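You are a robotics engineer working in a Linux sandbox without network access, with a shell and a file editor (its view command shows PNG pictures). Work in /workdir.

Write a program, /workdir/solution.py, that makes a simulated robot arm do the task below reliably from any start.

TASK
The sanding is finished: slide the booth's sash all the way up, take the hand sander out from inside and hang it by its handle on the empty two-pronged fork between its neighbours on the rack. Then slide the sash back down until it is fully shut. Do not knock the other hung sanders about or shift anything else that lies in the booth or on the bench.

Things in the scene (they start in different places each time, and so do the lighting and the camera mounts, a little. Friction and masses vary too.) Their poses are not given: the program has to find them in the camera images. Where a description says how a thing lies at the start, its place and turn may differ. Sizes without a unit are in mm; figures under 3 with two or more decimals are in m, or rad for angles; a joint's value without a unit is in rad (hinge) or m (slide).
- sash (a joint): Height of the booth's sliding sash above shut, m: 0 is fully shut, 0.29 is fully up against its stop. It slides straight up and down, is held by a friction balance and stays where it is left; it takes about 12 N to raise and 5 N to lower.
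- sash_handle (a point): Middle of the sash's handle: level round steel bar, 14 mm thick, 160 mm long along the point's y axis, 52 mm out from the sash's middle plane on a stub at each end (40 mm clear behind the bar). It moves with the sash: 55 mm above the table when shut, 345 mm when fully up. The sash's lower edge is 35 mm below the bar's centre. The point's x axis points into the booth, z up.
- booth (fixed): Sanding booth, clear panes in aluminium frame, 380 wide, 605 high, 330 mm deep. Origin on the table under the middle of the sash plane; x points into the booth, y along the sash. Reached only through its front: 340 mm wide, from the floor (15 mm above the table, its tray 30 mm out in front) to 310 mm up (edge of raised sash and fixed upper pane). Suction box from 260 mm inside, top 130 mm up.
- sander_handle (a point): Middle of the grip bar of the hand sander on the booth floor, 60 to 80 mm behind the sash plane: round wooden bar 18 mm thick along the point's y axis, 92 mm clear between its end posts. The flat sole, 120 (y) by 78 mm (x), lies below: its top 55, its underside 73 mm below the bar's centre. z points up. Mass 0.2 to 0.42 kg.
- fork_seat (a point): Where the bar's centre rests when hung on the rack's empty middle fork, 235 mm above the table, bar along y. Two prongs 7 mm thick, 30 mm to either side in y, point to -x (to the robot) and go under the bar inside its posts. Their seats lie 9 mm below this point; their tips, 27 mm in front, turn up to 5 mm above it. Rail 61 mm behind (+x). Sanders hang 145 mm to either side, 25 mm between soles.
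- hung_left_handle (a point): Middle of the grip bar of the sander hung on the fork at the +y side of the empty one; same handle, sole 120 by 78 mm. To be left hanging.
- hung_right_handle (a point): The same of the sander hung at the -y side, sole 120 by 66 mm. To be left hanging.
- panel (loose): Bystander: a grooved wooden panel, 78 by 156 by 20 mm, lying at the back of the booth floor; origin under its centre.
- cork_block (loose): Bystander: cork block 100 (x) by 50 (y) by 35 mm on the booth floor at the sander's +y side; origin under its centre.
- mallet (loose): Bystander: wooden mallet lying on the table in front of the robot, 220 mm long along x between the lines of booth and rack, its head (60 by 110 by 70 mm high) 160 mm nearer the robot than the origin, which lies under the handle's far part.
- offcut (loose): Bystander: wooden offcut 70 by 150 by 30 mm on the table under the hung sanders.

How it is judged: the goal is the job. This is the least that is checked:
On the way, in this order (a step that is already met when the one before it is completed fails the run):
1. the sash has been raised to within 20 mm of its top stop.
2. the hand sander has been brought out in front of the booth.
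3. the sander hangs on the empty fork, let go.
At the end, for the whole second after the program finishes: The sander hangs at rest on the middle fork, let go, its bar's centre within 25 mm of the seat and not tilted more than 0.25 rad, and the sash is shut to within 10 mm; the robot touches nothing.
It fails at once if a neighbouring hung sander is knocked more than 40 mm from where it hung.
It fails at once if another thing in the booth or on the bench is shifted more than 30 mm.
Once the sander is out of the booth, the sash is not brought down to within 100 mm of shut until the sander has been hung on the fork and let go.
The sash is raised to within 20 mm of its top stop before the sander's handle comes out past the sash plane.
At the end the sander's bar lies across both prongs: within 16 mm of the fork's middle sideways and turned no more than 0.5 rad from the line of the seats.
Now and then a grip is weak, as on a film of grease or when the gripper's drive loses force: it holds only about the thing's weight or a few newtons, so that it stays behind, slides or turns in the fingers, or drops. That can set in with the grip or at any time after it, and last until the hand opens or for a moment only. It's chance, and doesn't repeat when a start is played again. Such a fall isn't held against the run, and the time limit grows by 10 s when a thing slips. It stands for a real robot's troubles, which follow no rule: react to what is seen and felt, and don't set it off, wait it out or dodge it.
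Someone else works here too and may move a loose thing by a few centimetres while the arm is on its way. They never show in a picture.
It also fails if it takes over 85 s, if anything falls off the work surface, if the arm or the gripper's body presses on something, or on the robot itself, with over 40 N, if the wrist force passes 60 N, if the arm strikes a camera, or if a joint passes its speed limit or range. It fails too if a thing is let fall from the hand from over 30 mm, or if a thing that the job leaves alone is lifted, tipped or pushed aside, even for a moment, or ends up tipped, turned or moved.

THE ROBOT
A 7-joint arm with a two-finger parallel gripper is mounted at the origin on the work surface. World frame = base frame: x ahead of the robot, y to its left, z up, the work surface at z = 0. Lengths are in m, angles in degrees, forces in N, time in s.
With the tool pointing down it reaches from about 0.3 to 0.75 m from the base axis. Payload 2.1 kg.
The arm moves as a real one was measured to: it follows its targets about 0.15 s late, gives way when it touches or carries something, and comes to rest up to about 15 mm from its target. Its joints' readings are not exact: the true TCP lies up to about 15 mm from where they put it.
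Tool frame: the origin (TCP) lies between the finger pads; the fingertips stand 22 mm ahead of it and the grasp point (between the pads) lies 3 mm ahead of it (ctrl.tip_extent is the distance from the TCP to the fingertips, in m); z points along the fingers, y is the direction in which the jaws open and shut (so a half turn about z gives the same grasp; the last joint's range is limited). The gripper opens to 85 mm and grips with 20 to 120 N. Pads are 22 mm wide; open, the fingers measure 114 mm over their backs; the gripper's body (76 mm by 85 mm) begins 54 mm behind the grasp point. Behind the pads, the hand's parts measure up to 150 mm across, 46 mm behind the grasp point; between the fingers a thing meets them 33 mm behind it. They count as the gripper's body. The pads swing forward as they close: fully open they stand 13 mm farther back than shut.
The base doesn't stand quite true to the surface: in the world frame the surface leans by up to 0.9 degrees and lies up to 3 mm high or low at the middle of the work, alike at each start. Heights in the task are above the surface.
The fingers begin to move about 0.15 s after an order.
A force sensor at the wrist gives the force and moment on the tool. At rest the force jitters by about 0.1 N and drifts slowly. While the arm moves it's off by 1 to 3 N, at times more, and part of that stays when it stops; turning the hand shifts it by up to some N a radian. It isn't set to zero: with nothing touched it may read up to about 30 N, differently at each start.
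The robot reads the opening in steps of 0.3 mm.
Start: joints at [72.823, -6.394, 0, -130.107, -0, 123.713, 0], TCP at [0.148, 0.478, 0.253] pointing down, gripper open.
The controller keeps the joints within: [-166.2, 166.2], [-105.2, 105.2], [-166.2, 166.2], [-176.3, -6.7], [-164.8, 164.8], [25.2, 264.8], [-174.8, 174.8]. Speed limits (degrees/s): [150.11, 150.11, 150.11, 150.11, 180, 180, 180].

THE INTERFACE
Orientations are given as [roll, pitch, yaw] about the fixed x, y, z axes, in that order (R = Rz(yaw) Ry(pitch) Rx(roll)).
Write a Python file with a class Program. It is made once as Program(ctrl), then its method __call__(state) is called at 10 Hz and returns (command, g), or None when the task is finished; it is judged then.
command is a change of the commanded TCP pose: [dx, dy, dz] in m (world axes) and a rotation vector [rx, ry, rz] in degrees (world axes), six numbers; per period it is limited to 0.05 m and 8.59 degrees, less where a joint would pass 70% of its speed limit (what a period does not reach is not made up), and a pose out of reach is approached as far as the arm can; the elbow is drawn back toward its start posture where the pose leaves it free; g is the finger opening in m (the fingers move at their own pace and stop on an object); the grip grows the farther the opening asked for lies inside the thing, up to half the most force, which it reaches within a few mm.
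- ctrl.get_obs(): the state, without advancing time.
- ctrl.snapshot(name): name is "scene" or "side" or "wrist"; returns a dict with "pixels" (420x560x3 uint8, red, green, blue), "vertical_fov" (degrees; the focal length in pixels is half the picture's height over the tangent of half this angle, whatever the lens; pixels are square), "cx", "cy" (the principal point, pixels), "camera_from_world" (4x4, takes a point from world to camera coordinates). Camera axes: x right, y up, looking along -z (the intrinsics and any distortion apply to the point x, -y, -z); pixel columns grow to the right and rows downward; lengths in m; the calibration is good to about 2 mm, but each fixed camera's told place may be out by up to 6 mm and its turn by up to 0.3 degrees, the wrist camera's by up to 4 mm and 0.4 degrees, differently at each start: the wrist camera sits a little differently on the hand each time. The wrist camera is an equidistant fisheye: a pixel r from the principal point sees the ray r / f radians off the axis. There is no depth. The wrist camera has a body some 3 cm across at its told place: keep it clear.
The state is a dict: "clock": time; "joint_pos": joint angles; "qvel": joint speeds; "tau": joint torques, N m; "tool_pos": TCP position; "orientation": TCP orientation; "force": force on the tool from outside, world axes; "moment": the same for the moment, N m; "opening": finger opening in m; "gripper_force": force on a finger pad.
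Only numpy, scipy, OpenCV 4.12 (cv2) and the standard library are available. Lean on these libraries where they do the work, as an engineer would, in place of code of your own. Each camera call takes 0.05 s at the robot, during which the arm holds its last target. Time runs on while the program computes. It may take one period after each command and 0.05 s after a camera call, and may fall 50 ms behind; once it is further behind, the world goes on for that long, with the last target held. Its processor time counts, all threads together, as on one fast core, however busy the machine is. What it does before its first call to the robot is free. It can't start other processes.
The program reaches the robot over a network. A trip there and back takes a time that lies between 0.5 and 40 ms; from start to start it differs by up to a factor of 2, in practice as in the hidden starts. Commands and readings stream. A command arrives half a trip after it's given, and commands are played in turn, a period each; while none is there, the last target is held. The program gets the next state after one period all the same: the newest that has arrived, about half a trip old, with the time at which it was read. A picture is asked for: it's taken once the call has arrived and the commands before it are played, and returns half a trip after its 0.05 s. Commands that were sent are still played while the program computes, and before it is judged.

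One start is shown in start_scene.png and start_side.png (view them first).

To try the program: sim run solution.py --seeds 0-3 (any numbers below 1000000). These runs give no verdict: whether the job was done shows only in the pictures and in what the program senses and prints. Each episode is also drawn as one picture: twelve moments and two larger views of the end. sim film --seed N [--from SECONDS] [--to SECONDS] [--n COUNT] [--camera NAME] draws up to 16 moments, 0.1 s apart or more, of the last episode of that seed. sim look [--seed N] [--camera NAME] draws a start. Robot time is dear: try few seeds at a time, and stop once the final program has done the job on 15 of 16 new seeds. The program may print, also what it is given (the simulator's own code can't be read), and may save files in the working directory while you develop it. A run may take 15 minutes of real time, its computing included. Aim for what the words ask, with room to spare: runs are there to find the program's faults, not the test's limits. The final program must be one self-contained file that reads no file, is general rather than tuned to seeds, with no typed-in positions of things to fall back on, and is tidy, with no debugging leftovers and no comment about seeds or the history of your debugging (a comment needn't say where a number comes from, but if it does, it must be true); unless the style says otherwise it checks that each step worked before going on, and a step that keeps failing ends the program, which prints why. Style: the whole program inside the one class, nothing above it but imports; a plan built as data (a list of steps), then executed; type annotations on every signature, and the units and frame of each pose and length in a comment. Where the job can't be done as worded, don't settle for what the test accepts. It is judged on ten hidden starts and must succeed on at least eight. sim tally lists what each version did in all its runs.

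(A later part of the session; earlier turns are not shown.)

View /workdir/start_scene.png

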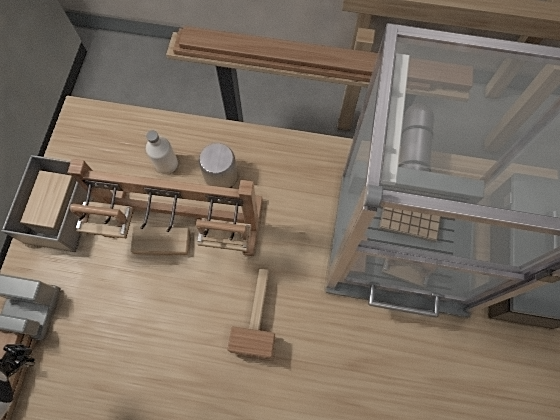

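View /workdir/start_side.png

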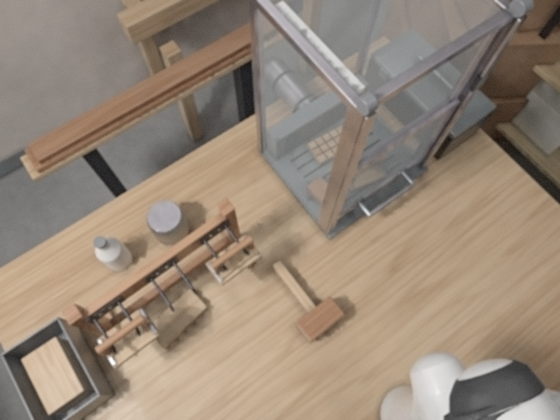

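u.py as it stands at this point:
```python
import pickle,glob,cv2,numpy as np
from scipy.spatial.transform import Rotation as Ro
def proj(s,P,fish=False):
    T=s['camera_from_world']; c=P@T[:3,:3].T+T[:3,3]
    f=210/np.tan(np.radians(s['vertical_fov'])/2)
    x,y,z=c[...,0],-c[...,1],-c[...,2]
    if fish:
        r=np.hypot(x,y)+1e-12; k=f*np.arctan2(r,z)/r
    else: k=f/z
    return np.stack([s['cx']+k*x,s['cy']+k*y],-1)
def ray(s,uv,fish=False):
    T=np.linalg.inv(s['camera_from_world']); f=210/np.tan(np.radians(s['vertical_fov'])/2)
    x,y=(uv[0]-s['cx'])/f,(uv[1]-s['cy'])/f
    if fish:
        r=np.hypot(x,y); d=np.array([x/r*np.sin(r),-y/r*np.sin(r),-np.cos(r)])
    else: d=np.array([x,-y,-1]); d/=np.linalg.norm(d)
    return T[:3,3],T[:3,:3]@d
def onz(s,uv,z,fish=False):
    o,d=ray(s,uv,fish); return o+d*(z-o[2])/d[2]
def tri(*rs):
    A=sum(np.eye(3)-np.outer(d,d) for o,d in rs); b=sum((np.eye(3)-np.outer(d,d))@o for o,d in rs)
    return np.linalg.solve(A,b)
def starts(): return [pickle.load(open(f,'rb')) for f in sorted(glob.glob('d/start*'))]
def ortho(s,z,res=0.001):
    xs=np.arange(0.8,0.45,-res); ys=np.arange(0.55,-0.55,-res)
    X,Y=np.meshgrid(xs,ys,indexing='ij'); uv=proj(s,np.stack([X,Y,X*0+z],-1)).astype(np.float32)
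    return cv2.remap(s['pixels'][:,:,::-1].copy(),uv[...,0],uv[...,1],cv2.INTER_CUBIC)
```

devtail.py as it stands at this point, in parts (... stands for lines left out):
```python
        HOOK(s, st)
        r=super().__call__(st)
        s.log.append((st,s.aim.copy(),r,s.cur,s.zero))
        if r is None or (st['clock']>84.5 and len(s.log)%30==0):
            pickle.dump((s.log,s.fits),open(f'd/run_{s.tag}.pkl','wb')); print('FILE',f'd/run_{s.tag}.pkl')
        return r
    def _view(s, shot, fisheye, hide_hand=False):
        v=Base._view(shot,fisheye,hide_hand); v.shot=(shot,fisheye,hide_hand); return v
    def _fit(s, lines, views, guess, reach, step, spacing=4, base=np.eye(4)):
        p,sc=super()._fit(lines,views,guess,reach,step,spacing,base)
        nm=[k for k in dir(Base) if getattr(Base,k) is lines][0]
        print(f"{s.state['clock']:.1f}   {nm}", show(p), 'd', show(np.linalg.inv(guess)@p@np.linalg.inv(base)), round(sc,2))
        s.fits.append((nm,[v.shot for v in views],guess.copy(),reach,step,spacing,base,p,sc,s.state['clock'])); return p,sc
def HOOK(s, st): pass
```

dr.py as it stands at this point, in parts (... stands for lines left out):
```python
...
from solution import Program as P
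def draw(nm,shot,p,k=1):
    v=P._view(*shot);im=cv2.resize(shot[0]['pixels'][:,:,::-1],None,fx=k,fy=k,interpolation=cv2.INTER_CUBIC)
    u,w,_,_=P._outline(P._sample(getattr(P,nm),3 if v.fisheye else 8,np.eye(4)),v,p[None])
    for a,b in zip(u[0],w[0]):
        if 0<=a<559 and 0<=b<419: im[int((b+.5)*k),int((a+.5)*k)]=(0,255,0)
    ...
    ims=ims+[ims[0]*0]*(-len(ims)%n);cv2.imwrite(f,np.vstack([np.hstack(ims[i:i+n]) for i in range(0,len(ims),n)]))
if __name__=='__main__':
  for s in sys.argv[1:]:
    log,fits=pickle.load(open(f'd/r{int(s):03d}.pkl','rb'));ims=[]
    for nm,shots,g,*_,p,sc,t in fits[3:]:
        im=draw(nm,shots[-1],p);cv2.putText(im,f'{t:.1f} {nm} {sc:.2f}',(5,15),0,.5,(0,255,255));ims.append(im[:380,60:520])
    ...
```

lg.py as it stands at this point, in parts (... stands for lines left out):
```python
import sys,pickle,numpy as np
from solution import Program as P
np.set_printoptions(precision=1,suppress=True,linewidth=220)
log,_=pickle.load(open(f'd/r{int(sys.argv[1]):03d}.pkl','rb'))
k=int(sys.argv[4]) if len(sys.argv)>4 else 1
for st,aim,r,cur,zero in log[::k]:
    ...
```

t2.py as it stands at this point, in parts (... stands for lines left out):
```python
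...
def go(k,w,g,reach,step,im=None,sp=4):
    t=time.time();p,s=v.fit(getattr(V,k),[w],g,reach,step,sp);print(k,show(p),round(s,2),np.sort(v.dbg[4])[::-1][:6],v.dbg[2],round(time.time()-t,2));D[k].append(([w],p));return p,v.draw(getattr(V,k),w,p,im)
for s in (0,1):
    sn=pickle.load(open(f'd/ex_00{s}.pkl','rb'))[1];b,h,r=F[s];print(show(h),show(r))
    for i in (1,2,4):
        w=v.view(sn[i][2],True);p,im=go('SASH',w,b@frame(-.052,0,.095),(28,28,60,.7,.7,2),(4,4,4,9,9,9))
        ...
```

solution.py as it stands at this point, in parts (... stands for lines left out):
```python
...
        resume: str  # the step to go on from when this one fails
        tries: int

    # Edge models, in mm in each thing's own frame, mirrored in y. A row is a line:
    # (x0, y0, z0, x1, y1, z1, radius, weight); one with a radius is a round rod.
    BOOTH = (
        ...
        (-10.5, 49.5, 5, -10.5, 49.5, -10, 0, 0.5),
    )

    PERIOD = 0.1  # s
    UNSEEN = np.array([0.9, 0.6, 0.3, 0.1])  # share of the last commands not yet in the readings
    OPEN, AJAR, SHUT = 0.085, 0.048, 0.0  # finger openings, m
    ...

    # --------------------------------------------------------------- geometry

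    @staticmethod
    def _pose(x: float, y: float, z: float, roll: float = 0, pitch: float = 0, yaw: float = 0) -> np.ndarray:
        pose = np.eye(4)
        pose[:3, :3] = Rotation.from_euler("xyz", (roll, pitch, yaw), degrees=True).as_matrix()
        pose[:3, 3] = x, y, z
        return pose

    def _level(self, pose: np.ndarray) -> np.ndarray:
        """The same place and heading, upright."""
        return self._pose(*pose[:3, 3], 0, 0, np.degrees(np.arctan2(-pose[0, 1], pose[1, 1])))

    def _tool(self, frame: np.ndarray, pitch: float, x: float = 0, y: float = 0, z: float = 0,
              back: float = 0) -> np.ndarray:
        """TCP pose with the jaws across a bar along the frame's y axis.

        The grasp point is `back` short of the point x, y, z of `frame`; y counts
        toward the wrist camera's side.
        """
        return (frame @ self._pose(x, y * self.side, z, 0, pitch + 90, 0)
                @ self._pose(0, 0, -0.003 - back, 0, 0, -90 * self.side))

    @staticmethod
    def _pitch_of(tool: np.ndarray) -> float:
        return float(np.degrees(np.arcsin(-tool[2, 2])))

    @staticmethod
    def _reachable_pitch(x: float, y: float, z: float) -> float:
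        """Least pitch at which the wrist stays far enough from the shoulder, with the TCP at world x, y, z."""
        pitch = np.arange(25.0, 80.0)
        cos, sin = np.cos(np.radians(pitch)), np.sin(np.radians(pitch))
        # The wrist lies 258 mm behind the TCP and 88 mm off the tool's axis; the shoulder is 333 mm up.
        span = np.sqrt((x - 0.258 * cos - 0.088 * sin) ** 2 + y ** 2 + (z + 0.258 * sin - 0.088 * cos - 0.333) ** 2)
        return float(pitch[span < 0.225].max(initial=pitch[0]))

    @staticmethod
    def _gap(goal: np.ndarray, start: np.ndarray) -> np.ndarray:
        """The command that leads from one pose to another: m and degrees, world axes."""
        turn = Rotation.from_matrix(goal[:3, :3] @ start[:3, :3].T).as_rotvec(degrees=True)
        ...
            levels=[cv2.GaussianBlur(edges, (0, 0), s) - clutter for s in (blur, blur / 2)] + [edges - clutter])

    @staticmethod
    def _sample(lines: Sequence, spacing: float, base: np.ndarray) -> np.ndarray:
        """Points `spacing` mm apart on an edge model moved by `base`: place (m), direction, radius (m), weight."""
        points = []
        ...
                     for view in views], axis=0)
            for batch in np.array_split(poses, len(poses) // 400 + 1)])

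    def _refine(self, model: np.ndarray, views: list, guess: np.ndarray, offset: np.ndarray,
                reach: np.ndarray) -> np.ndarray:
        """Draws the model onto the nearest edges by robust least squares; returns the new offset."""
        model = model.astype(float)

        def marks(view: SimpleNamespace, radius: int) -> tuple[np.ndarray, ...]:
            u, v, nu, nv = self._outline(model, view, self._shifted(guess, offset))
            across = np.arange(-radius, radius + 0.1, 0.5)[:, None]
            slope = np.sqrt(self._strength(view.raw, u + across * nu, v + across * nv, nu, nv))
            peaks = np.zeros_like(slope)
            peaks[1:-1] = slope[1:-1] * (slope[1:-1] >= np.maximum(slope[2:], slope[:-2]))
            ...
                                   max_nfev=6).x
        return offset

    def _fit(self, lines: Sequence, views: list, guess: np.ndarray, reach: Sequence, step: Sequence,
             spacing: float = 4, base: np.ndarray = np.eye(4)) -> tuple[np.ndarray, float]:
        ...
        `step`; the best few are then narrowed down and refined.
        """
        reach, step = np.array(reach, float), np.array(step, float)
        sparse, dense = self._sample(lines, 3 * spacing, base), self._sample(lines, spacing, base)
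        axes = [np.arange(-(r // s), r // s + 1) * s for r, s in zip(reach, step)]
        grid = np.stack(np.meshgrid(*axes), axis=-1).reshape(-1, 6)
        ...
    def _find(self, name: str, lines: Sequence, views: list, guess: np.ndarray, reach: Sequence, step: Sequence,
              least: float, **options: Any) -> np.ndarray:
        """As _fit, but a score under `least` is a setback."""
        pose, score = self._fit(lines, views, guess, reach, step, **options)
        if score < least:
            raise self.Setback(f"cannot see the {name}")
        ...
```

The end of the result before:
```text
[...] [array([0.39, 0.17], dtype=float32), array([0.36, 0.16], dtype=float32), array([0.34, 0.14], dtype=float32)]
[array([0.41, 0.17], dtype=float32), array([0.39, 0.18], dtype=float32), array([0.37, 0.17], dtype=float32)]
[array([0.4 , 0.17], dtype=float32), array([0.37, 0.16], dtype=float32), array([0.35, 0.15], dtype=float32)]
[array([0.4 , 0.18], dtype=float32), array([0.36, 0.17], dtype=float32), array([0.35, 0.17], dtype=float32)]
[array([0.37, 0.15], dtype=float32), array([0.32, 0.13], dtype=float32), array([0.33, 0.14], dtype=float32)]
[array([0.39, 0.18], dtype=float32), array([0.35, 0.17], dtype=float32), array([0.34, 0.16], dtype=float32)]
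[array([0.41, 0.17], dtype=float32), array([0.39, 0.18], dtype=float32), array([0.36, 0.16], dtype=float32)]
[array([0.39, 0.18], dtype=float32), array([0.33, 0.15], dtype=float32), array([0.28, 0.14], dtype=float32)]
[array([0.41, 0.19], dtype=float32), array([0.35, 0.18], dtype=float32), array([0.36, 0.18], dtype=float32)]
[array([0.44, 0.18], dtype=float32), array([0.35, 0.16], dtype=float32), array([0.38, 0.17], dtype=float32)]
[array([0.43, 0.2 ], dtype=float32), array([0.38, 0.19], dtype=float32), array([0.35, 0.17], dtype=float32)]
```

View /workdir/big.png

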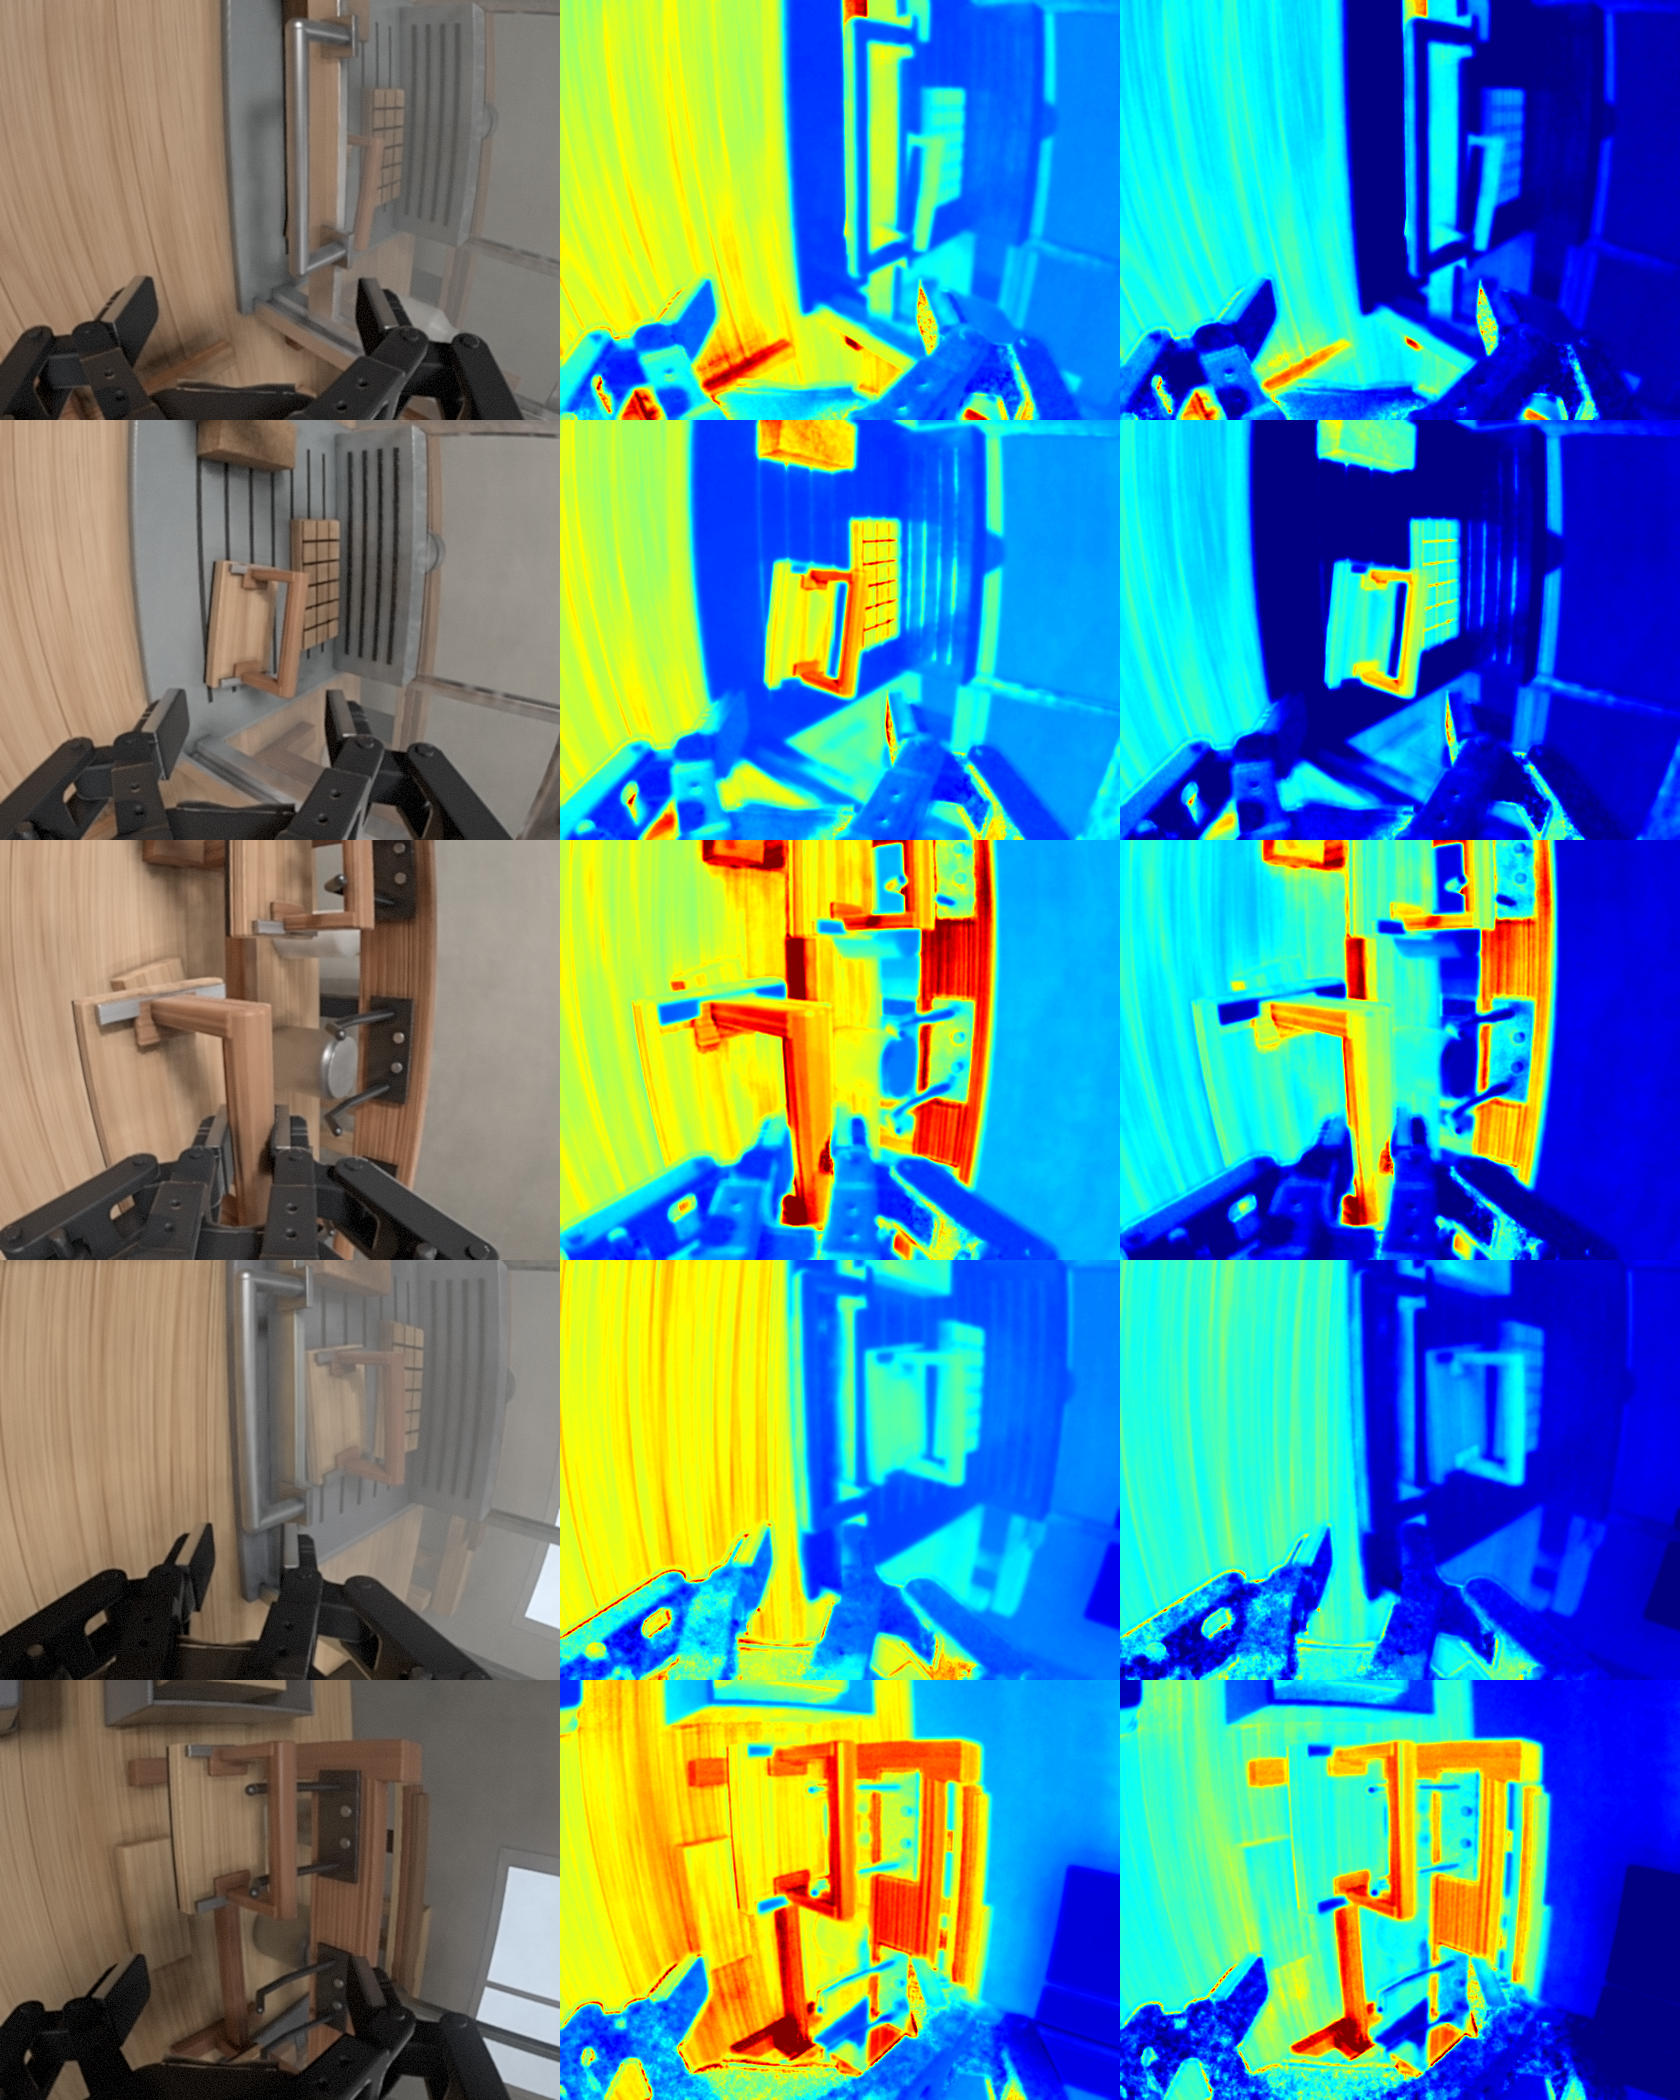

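```bash
cd /workdir; python3 - <<'E'
s=open('solution.py').read()
a=s.index("    # Edge models, in mm");b=s.index("    PERIOD = 0.1")
s=s[:a]+'''    class Shape(NamedTuple):
        """What a thing looks like, as lines in mm in its own frame, each mirrored in y."""
        edges: tuple  # (x0, y0, z0, x1, y1, z1, radius, weight); a line with a radius is a round rod
        tints: tuple = ()  # (x0, y0, z0, x1, y1, z1, score for being red, score for being bright)

    BOOTH = Shape((
        (-30, 0, 15, -30, 190, 15, 0, 2), (-30, 190, 15, -12, 190, 15, 0, 2),  # tray
        (30, 189, 15, 250, 189, 15, 0, 1),
        (-12, 190, 40, -12, 190, 590, 0, 0.5), (-12, 170, 40, -12, 170, 590, 0, 0.5),  # post
        (6, 0, 605, 6, 160, 605, 0, 1), (5, 0, 585, 5, 160, 585, 0, 1),  # roof frame
        (25, 0, 605, 25, 160, 605, 0, 1),
        (40, 170, 605, 260, 170, 605, 0, 1), (40, 190, 605, 260, 190, 605, 0, 1),
    ), (
        (-22, 100, 15, -22, 180, 15, -0.1, 0), (-42, 100, 0, -42, 180, 0, 0.1, 0),  # tray, bench
        (15, 0, 605, 15, 160, 605, -0.05, 0.1), (40, 180, 605, 260, 180, 605, 0, 0.1),  # roof frame
    ))
    HANDLE = Shape((
        (0, 0, 0, 0, 78, 0, 7, 1), (8, 80, 0, 38, 80, 0, 7, 3),  # bar and stub
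        (47, 0, -7, 47, 62, -7, 0, 1), (57, 0, -7, 57, 62, -7, 0, 0.7),  # the sash's lower rail
        (47, 100, -7, 47, 150, -7, 0, 0.7), (47, 0, -35, 47, 150, -35, 0, 0.5),
        (43, 66, 12, 43, 94, 12, 0, 1), (43, 66, 12, 43, 66, -12, 0, 1.5),  # the stub's plate
        (43, 94, 12, 43, 94, -12, 0, 1),
    ), (  # polished metal is grey and bright on top and mirrors the bench in front
        (-3, 0, 6, -3, 76, 6, -0.1, 0.15), (-7, 0, -2, -7, 76, -2, 0.1, -0.1),  # bar
        (12, 80, 6, 36, 80, 6, -0.2, 0.1), (43, 69, -4, 43, 69, -10, 0.05, -0.05),  # stub, plate
        (43, 91, -4, 43, 91, -10, 0.05, -0.05),
        (47, 0, -14, 47, 60, -14, 0.2, -0.05), (52, 0, -7, 52, 60, -7, -0.1, 0.1),  # rail
    ))
    FORK = Shape((
        (-27, 30, 5, -12, 30, -12.5, 3.5, 1), (-12, 30, -12.5, 12, 30, -12.5, 3.5, 2),  # prong
        (12, 30, -12.5, 40, 30, -7, 3.5, 2),
        (61, 0, 19, 61, 42, 19, 0, 1), (58, 0, -16, 58, 42, -16, 0, 1),  # plate
        (60, 42.5, -16, 60, 42.5, 19, 0, 1.5),
        (60, 102.5, -16, 60, 102.5, 19, 0, 1), (61, 103, 19, 61, 187, 19, 0, 0.5),  # next fork
        (12, 115, -12.5, 40, 115, -7, 3.5, 1),
    ), (
        (-25, 30, 3, -12, 30, -12, -0.05, -0.1), (-12, 30, -12, 30, 30, -9, -0.1, -0.1),  # prong
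        (58, 0, 15, 58, 38, 15, -0.1, -0.1), (58, 0, -12, 58, 38, -12, -0.1, -0.1),  # plate
        (61, 0, 26, 61, 42, 26, 0.15, 0.1), (61, 50, -14, 61, 50, 16, 0.2, 0.1),  # rail round it
    ))
    RACK = Shape(FORK.edges + (
        (12, 175, -12.5, 40, 175, -7, 3.5, 1), (0, 90, 0, 0, 200, 0, 9, 1),  # far prong, hung bar
        (61, 42, -28, 61, 103, -28, 0, 1), (80, 0, 38, 80, 200, 38, 0, 1),  # rail
    ), FORK.tints + ((0, 95, 0, 0, 195, 0, 0.2, 0),))
    SANDER = Shape((
        (0, 0, 0, 0, 56, 0, 9, 1.5), (-7, 56.5, 5, 7, 56.5, 5, 0, 2),  # bar
        (-7, 46, -10, -7, 46, -48, 0, 1), (-7, 56.5, -5, -7, 56.5, -48, 0, 1),  # post
        (-39, 0, -73, -39, 60, -73, 0, 1), (-39, 0, -55, -39, 60, -55, 0, 0.5),  # sole
        (39, 0, -55, 39, 60, -55, 0, 1), (-39, 60, -55, 39, 60, -55, 0, 1),
        (-39, 60, -55, -39, 60, -73, 0, 1),
        (-30, 49, -50, -10, 49, -50, 0, 1), (-30, 57, -50, -10, 57, -50, 0, 1),  # paper clamp
    ), (
        (0, 0, 0, 0, 54, 0, 0.15, 0), (-5, 51, -10, -5, 51, -44, 0.2, 0),  # bar, post
        (-28, 53, -51, -15, 53, -51, -0.2, 0), (-27, 0, -55, -27, 42, -55, 0.1, 0.1),  # clamp, sole
    ))
    PADS = Shape((  # fully open, in the tool frame
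        (-10, 42.7, 6, 10, 42.7, 6, 0, 1), (11, 42.7, 5, 11, 42.7, -22, 0, 1),
        (-10.5, 44.4, 5, -10.5, 44.4, -26, 0, 1), (-10.5, 43, 5.5, -10.5, 49, 5.5, 0, 2),
        (-10.5, 49.5, 5, -10.5, 49.5, -10, 0, 0.5),
    ))

'''+s[b:]
a=s.index("    @staticmethod\n    def _view");b=s.index("    @staticmethod\n    def _shifted")
s=s[:a]+'''    @staticmethod
    def _view(shot: dict, fisheye: bool, hide_hand: bool = False) -> SimpleNamespace:
        """A picture's camera and its maps, from blurred to sharp.

        A map's four channels are the edge strength as a vector at twice the
        edge normal's angle, the redness against pale wood and the brightness.
        """
        pixels = cv2.GaussianBlur(shot["pixels"].astype(np.float32), (0, 0), 0.9)
        shades = cv2.transform(np.log(pixels + 25), np.float32([[0.33, 0.33, 0.33], [1.5, 0, -1.5], [2, -2, 0]]))
        gx, gy = cv2.Sobel(shades, -1, 1, 0, scale=1 / 8), cv2.Sobel(shades, -1, 0, 1, scale=1 / 8)
        xx, yy, xy = (cv2.transform(p, np.ones((1, 3), np.float32)) for p in (gx * gx, gy * gy, gx * gy))
        raw = cv2.merge([xx - yy, 2 * xy])
        blur = 3.0 if fisheye else 1.7  # pixels
        edges = raw / (xx + yy + 0.05 ** 2)[..., None]
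        edges -= 0.7 * cv2.blur(edges, (round(10 * blur) | 1,) * 2)
        red = np.log((pixels[..., 0] + 5) / (pixels[..., 1] + 5)) / 0.17 - 1
        bright = 2.5 * (shades[..., 0] - cv2.blur(shades[..., 0], (round(25 * blur) | 1,) * 2))
        sharp = np.dstack([edges, np.clip(red, -1, 1), np.clip(bright, -1, 1)])
        if hide_hand:  # the hand is black and fills only the rows from 255 down
            hand = (pixels[..., 0] < 60).astype(np.uint8)
            hand[:255] = 0
            hand = cv2.dilate(hand, np.ones((11, 11))) > 0
            raw[hand], sharp[hand] = 0, 0
        return SimpleNamespace(
            from_world=np.diag([1.0, -1, -1, 1]) @ shot["camera_from_world"], fisheye=fisheye,
            focal=float(len(pixels) / 2 / np.tan(np.radians(shot["vertical_fov"]) / 2)),
            centre=(float(shot["cx"]), float(shot["cy"])), raw=raw,
            maps=[cv2.GaussianBlur(sharp, (0, 0), blur), cv2.GaussianBlur(sharp, (0, 0), blur / 2), sharp])

    @staticmethod
    def _sample(shape: Shape, spacing: float, base: np.ndarray) -> np.ndarray:
        """Points about `spacing` mm apart on a shape moved by `base`.

        A row holds place (m), direction, signed rod radius (m) and the weights of edge, red and bright.
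        """
        lines = [(*line, 0, 0) for line in shape.edges] + [(*line[:6], 0, 0, *line[6:]) for line in shape.tints]
        points = []
        for *ends, radius, edge, red, bright in lines:
            a, b = np.reshape(ends, (2, 3)) / 1000
            length = np.linalg.norm(b - a)
            count = max(2, round(1000 * length / spacing))
            for k, mirror, flank in itertools.product(range(count), (1, -1), (1, -1) if radius else (0,)):
                axes = base[:3, :3] * (1, mirror, 1)
                points.append([*axes @ (a + (b - a) * (k + 0.5) / count), *axes @ (b - a) / length,
                               flank * radius / 1000, edge * length / count, red / count / 2, bright / count / 2])
        model = np.array(points, np.float32)
        model[:, 7] /= model[:, 7].sum()
        return model

'''+s[b:]
a=s.index("    @staticmethod\n    def _strength");b=s.index("    def _refine")
s=s[:a]+'''    @staticmethod
    def _read(image: np.ndarray, u: np.ndarray, v: np.ndarray, nu: np.ndarray, nv: np.ndarray) -> np.ndarray:
        """A map's values at the pixels u, v; channel 1 becomes the strength of an edge with normal nu, nv."""
        values = cv2.remap(image, u.astype(np.float32), v.astype(np.float32), cv2.INTER_LINEAR)
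        values[..., 1] = np.maximum(values[..., 0] * (nu * nu - nv * nv) + values[..., 1] * 2 * nu * nv, 0)
        return values

    def _score(self, model: np.ndarray, views: list, poses: np.ndarray, level: int) -> np.ndarray:
        """How well the views show the model at each pose: about 0 for not at all, 1 for perfectly."""
        weights = np.c_[np.zeros(len(model), np.float32), model[:, 7:]].ravel()
        return np.concatenate([
            np.mean([self._read(view.maps[level], *self._outline(model, view, batch)).reshape(len(batch), -1) @ weights
                     for view in views], axis=0)
            for batch in np.array_split(poses, len(poses) // 400 + 1)])

'''+s[b:]
s=s.replace("model = model.astype(float)\n","model = model[model[:, 7] > 0].astype(float)\n").replace("np.sqrt(self._strength(view.raw, u + across * nu, v + across * nv, nu, nv))","np.sqrt(self._read(view.raw, u + across * nu, v + across * nv, nu, nv)[..., 1])")
s=s.replace("lines: Sequence","shape: Shape").replace("self._sample(lines,","self._sample(shape,").replace("self._fit(lines,","self._fit(shape,")
open('solution.py','w').write(s)
s=open('devtail.py').read()
s=s.replace("if r is None or (st['clock']>84.5 and len(s.log)%30==0):\n            pickle.dump((s.log,s.fits),open(f'd/run_{s.tag}.pkl','wb')); print('FILE',f'd/run_{s.tag}.pkl')","if len(s.log)==1: print('FILE',f'd/run_{s.tag}.pkl')\n        s.out('log',s.log[-1])").replace("s.fits.append((nm","s.out('fit',(nm")
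s=s.replace("    def _view(s,","    def out(s,k,x):\n        with open(f'd/run_{s.tag}.pkl','ab') as f: pickle.dump((k,x),f)\n    def _view(s,")
open('devtail.py','w').write(s)
s=open('dr.py').read()
s=s.replace("def draw(","""def load(s):
    f=open(f'd/r{int(s):03d}.pkl' if str(s).isdigit() else s,'rb');L=[]
    try:
        while 1:L.append(pickle.load(f))
    except EOFError: pass
    if len(L)==1: return L[0]
    return [x for k,x in L if k=='log'],[x for k,x in L if k=='fit']
def draw(""").replace("pickle.load(open(f'd/r{int(s):03d}.pkl','rb'));ims","load(s);ims").replace("P._sample(getattr(P,nm),3","P._sample(P.Shape(getattr(P,nm).edges),3")
open('dr.py','w').write(s)
s=open('lg.py').read().replace("pickle.load(open(f'd/r{int(sys.argv[1]):03d}.pkl','rb'))","load(sys.argv[1])").replace("from solution","from dr import load\nfrom solution");open('lg.py','w').write(s)
E
cp d/r000.pkl d/old0.pkl
cat > refit.py <<'E'
import sys,time
from dr import *
from scipy.spatial.transform import Rotation
np.set_printoptions(precision=1,suppress=True,linewidth=200)
def show(T): return np.r_[T[:3,3]*1e3, Rotation.from_matrix(T[:3,:3]).as_euler('xyz',degrees=True)].round(1)
if __name__=='__main__':
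  p=P(None);ims=[]
  for s in sys.argv[2:]:
    for nm,shots,g,reach,step,sp,base,p0,sc,t in load(s)[1]:
        if sys.argv[1]!='all' and nm not in sys.argv[1].split(','): continue
        t0=time.time();q,c=p._fit(getattr(P,nm),[P._view(*x) for x in shots],g,reach,step,sp,base)
        print(s,round(t,1),nm,show(q),'d',show(np.linalg.inv(g)@q@np.linalg.inv(base)),round(c,2),'was',show(p0)[:3],round(time.time()-t0,2))
        im=draw(nm,shots[-1],q);cv2.putText(im,f'{s} {t:.1f} {nm} {c:.2f}',(65,15),0,.5,(0,255,255));ims.append(im[:380,60:520])
  sheet(ims,'big.png')
E
export OMP_NUM_THREADS=1; python3 refit.py all d/old0.pkl
cat > t3.py <<'E'
from refit import *;from u import starts
p=P(None);F=pickle.load(open('fixed.pkl','rb'))
for o,(b0,h0,r0) in zip(starts(),F):
    V=[P._view(o[n],False) for n in('scene','side')];a=P._pose(.55,0,0)
    b,sb=p._fit(P.BOOTH,V,a,(160,420,3,.5,.5,16),(8,12,9,9,9,4),20);r,sr=p._fit(P.RACK,V,a@P._pose(0,0,.235),(160,420,3,.5,.5,20),(8,8,9,9,9,4),10)
    print(show(b),round(sb,2),show(b)-show(b0),show(r),round(sr,2),(show(r)-show(r0))[:3])
for s in (0,1):
    sn=pickle.load(open(f'd/ex_00{s}.pkl','rb'))[1]
    for ii in ((1,),(2,),(4,),(5,),(1,4),(5,4)):
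        q,c=p._fit(P.HANDLE,[P._view(sn[i][2],True,True) for i in ii],F[s][0]@P._pose(-.052,0,.105),(28,28,72,.7,.7,2),(4,4,4,9,9,9));print(s,ii,show(q),round(c,2))
E
python3 t3.py
```

View /workdir/big.png

```text
d/old0.pkl 0.0 PADS [147.1 480.1 251.7 180.    0.3  72.8] d [ 2.2 -1.3 -0.8 -0.  -0.  -0. ] 0.69 was [147.  480.1 251.8] 0.05
d/old0.pkl 0.0 BOOTH [577.3 223.3  -2.3   0.2   0.1  -4.4] d [ 27.3 223.3  -2.3   0.2   0.1  -4.4] 0.57 was [577.5 223.4  -2.1] 0.35
d/old0.pkl 0.0 RACK [ 598.1 -238.   234.4   -0.    -0.    -1.5] d [  48.1 -238.    -0.6   -0.    -0.    -1.5] 0.77 was [ 596.5 -239.   235.2] 0.55
d/old0.pkl 5.0 HANDLE [537.3 225.2 115.9  -0.4  -0.5  -3.9] d [11.8 -1.3 13.  -0.4 -0.5  0.5] 0.77 was [545.4 215.2 107.5] 0.24
d/old0.pkl 13.7 HANDLE [532.6 224.7 347.5  -0.   -0.5  -2.5] d [-13.2   8.8   9.9  -0.   -0.5   0.2] 1.05 was [532.8 224.8 347.6] 0.09
d/old0.pkl 15.2 SANDER [652.5 159.5  88.4  -0.1   0.2 -13.3] d [ -9.3 -59.5   2.5  -0.1   0.2 -10.5] 0.93 was [673.6 269.2  67.2] 0.31
d/old0.pkl 16.8 SANDER [702.6 223.6  72.3  -0.6  -0.7  -3.6] d [ 31.8 -43.7   5.2  -0.6  -0.7   0. ] 0.39 was [662.5 260.2  56.8] 0.14
d/old0.pkl 21.2 SANDER [653.6 159.3  86.9  -0.2   0.1 -13.2] d [ -8.2 -59.6   1.   -0.2   0.1 -10.5] 0.93 was [653.9 159.2  86.7] 0.28
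d/old0.pkl 22.6 SANDER [652.7 158.1  89.3  -0.2  -1.2 -13.8] d [-0.8 -1.4  2.6 -0.2 -1.2 -0.4] 0.93 was [654.3 157.5  88. ] 0.12
d/old0.pkl 26.1 SANDER [659.2 157.1 101.9   3.2   2.5 -12.4] d [ 2.   1.4 10.2 -3.  -2.5  0.2] 0.54 was [657.8 156.3 103.5] 0.16
d/old0.pkl 30.5 SANDER [ 493.1 -222.3  234.2   -8.3  -49.2   -3.6] d [-11.5   1.7   9.1  48.7  11.7  -0.2] 0.61 was [ 495.7 -237.4  233.2] 0.16
d/old0.pkl 30.5 FORK [ 592.4 -234.4  231.1   -0.5   -0.    -1.3] d [-4.2  4.6 -4.1 -0.5 -0.  -0.7] 0.87 was [ 625.8 -235.8  234.7] 0.08
d/old0.pkl 32.9 SANDER [ 565.2 -233.   261.9    3.2   -0.5    2.5] d [ 1.9  1.3 10.2  0.5 -5.2  0.2] 0.57 was [ 570.8 -206.1  258.4] 0.16
d/old0.pkl 32.9 FORK [ 610.7 -235.8  224.5    0.4    0.3   -2.4] d [-15.1  -0.3 -10.2   0.4   0.3  -0.9] 0.63 was [ 614.4 -237.6  222.7] 0.11
d/old0.pkl 42.4 SANDER [ 511.1 -267.1  207.2   -8.4   34.6   -7.6] d [  7.3   0.5  29.5 -35.1   7.5  -0.2] 0.53 was [ 511.4 -267.4  206.5] 0.16
d/old0.pkl 42.4 FORK [ 593.6 -238.5  231.1   -0.2    0.3   -1.3] d [-20.8  -1.    8.4  -0.2   0.3  -1. ] 0.87 was [ 594.4 -239.3  230.8] 0.08
d/old0.pkl 45.5 SANDER [ 515.3 -236.6  270.8    2.1  -11.8   -0.3] d [ 3.4  0.9  8.6 11.4 -1.3 -0.3] 0.57 was [ 530.1 -236.1  264.5] 0.16
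d/old0.pkl 45.5 FORK [ 593.3 -239.3  231.3   -0.4    0.1    0.1] d [-1.1  0.   0.5 -0.4  0.1  0.7] 0.64 was [ 594.8 -239.4  230.6] 0.11
d/old0.pkl 52.6 SANDER [ 479.1 -240.   236.4    8.4   -9.5    8.7] d [  6.5   1.4  10.6   8.6 -12.3   0.3] 0.59 was [ 492.2 -238.5  229.6] 0.16
d/old0.pkl 52.6 FORK [ 596.9 -235.5  228.9   -0.4   -0.     0.4] d [ 2.1  3.9 -1.7 -0.4 -0.   0.9] 0.83 was [ 614.9 -233.5  236.9] 0.08
d/old0.pkl 55.1 SANDER [ 536.  -229.5  271.9    0.8   -2.9   -1. ] d [ 2.6  1.   7.9  3.4 -1.6 -0.2] 0.58 was [ 535.9 -229.6  272. ] 0.16
d/old0.pkl 55.1 FORK [ 600.5 -236.   227.7   -0.7   -0.    -0.8] d [-14.2  -3.   -9.2  -0.7  -0.    1.3] 0.63 was [ 607.9 -235.8  224.2] 0.11
[577.2 223.2  -2.2   0.2   0.1  -4.4] 0.57 [-0.6 -0.3  1.5  0.   0.   0. ] [ 598.2 -237.9  234.2   -0.    -0.    -1.6] 0.76 [ 2.2  0.8 -2.1]
[ 568.7 -138.3   -2.5    0.2    0.     4.3] 0.57 [ 1.5  0.4  2.1  0.  -0.3  0. ] [487.  313.  236.5  -0.   -0.   -2.8] 0.96 [ 2.   0.9 -5.9]
[469.6 223.4  -3.    0.2   0.1  -3.8] 0.59 [ 0.5  0.7  1.   0.  -0.1 -0.2] [ 479.1 -259.2  234.6    0.     0.    -2.5] 0.65 [-5.6  1.   2.6]
[ 534.9 -152.9   -0.8   -0.1    0.2    0.9] 0.58 [ 1.2  0.3  0.6  0.  -0.1 -0.1] [501.7 319.4 236.   -0.    0.    0.6] 0.75 [ 5.3  0.2 -0.1]
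[510.3 268.    0.4   0.2   0.2  -3.8] 0.58 [ 0.2 -0.1  0.   0.   0.   0.1] [ 552.1 -283.4  234.3    0.    -0.    -0.6] 0.9 [-0.8  0.7  2.2]
[ 471.7 -244.8   -0.4    0.1    0.2   -1.8] 0.52 [ 0.1  0.4  2.3  0.  -0.1  0. ] [522.  282.2 234.3   0.   -0.1  -9.8] 0.81 [-0.2 -0.5  1.6]
[560.7 211.2   0.7   0.1  -0.2  -1.1] 0.56 [ 4.  -0.4 -0.7  0.  -0.4  0. ] [ 490.7 -251.   235.6   -0.    -0.1    1.3] 0.87 [ 0.3 -0.2 -0.3]
[ 540.7 -313.6   -0.7    0.1   -0.1   -2.7] 0.46 [ 1.6 -0.1  0.7  0.  -0.2  0. ] [538.9 181.6 233.4  -0.    0.   -8. ] 0.71 [-1.4 -0.5  7.5]
[492.  320.6   0.3  -0.1  -0.4   2.7] 0.45 [ 1.5 -0.2 -1.4  0.1  0.   0.3] [ 519.1 -292.5  235.5   -0.    -0.    -7.5] 0.68 [ 5.  -0.9 -4.4]
[ 573.2 -252.    -1.5    0.2   -0.2    2.4] 0.52 [ 0.6  0.   2.8 -0.1 -0.2  0.1] [547.6 261.1 234.4   0.   -0.    1.5] 0.8 [-0.2 -0.2  1.3]
[482.7 284.4  -0.3   0.2  -0.   -3. ] 0.45 [ 0.2 -0.1  0.   0.   0.   0. ] [ 502.4 -246.4  234.2    0.    -0.    -4.8] 0.75 [-0.7  0.6  6. ]
[574.4 207.    0.2  -0.    0.5  -4.4] 0.55 [ 1.7  0.3  0.7  0.  -0.2  0. ] [ 590.9 -248.6  234.6    0.    -0.     1.7] 0.78 [0.  0.3 1.1]
[ 513.6 -203.9   -1.2    0.4    0.1   -2.6] 0.66 [ 0.6 -0.9  0.5 -0.1 -0.1  0.1] [490.9 246.9 234.7  -0.   -0.   -0.9] 0.8 [-1.2 -1.5  6.6]
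[ 493.7 -153.3   -0.9    0.1    0.2   -2.2] 0.66 [ 0.3  0.1  0.3  0.  -0.1  0. ] [533.3 304.8 234.5   0.   -0.   -7.8] 0.76 [ 0.5 -0.3  1.8]
[ 544.8 -185.7   -0.6    0.3   -0.1    3.3] 0.66 [ 7.5 -3.5 -0.2 -0.5 -0.7 -0.4] [490.5 290.9 235.    0.   -0.1   6.8] 0.66 [ 0.4 -0.1 -0.3]
[588.4 190.9  -3.1  -0.    0.   -4.3] 0.66 [-0.5 -0.9  2.2 -0.1 -0.1  0. ] [ 474.3 -264.9  233.6   -0.    -0.    -1.3] 0.76 [-0.4  1.   5. ]
[ 511.7 -200.2   -2.9    0.3   -0.1   -1.1] 0.56 [-1.1  1.2  5.1  0.   0.   0.1] [476.8 273.7 235.    0.   -0.    0.4] 0.74 [ 1.9 -7.6  0.1]
[582.9 324.    1.5   0.2  -0.   -1.3] 0.47 [ 5.5  2.5 -2.3  0.2 -0.4  0.1] [ 507.3 -281.7  235.7   -0.    -0.     1.5] 0.74 [ 3.2 -1.9 -7.9]
[ 587.1 -132.    -2.6    0.3    0.1   -3.6] 0.54 [-0.9  0.4  3.7  0.1 -0.1  0. ] [500.8 297.2 234.9   0.   -0.1  10.6] 0.83 [ 0.4  0.  -0.1]
[ 563.9 -212.6   -0.9    0.1    0.2   -3.6] 0.57 [ 0.2 -0.1  1.6  0.  -0.1  0.2] [475.7 247.2 236.    0.   -0.1  -8.1] 0.68 [ 0.1  0.2 -2.7]
[ 544.3 -299.8   -1.1   -0.2   -0.2    0.1] 0.49 [-2.1  3.2  8.9 -0.2 -0.3 -0.1] [547.9 275.7 233.7   0.   -0.1   6.7] 0.96 [-1.5 -0.9  4.7]
[580.1 237.6   0.8   0.3   0.1  -3.7] 0.67 [-0.2 -0.2  0.  -0.1  0.   0. ] [ 568.5 -233.8  234.6    0.     0.   -10.4] 0.81 [-4.2  0.4  0. ]
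[ 580.9 -148.4   -1.7    0.1   -0.1    1.5] 0.55 [ 1.2  0.   1.5  0.  -0.2  0.1] [483.  277.1 235.5   0.   -0.    9.9] 0.75 [ 2.9  0.8 -2.2]
[584.  183.1  -1.1   0.2   0.2  -3.6] 0.71 [ 2.5  0.2  0.9  0.1 -0.2  0.1] [ 502.6 -250.7  235.4    0.    -0.    -2. ] 0.71 [ 1.1  0.1 -1.1]
0 (1,) [534.  223.9 126.1   0.1  -0.1  -2.7] 0.93
0 (2,) [531.8 224.4 125.5  -0.1   0.1  -2.7] 0.78
0 (4,) [530.4 225.6 121.1  -0.1  -0.2  -2.6] 0.95
0 (5,) [536.4 218.8 127.6   0.1   0.1  -3.3] 0.76
0 (1, 4) [542.7 221.7 115.6  -0.3   0.2  -3.4] 0.69
0 (5, 4) [543.5 220.3 110.4   0.   -1.5  -3.1] 0.7
1 (1,) [ 518.6 -147.6   58.2    0.     0.2    5.7] 0.72
1 (2,) [ 519.  -145.9   57.6    0.2    0.     6.1] 0.66
1 (4,) [ 518.3 -146.7   56.2    0.1   -0.3    5.7] 0.75
1 (5,) [ 523.9 -158.7   44.4    0.     0.5    5. ] 0.68
1 (1, 4) [ 519.3 -147.1   55.9    0.1   -0.3    5.7] 0.7
1 (5, 4) [ 518.5 -146.2   55.9   -0.1    0.1    5.3] 0.64
```

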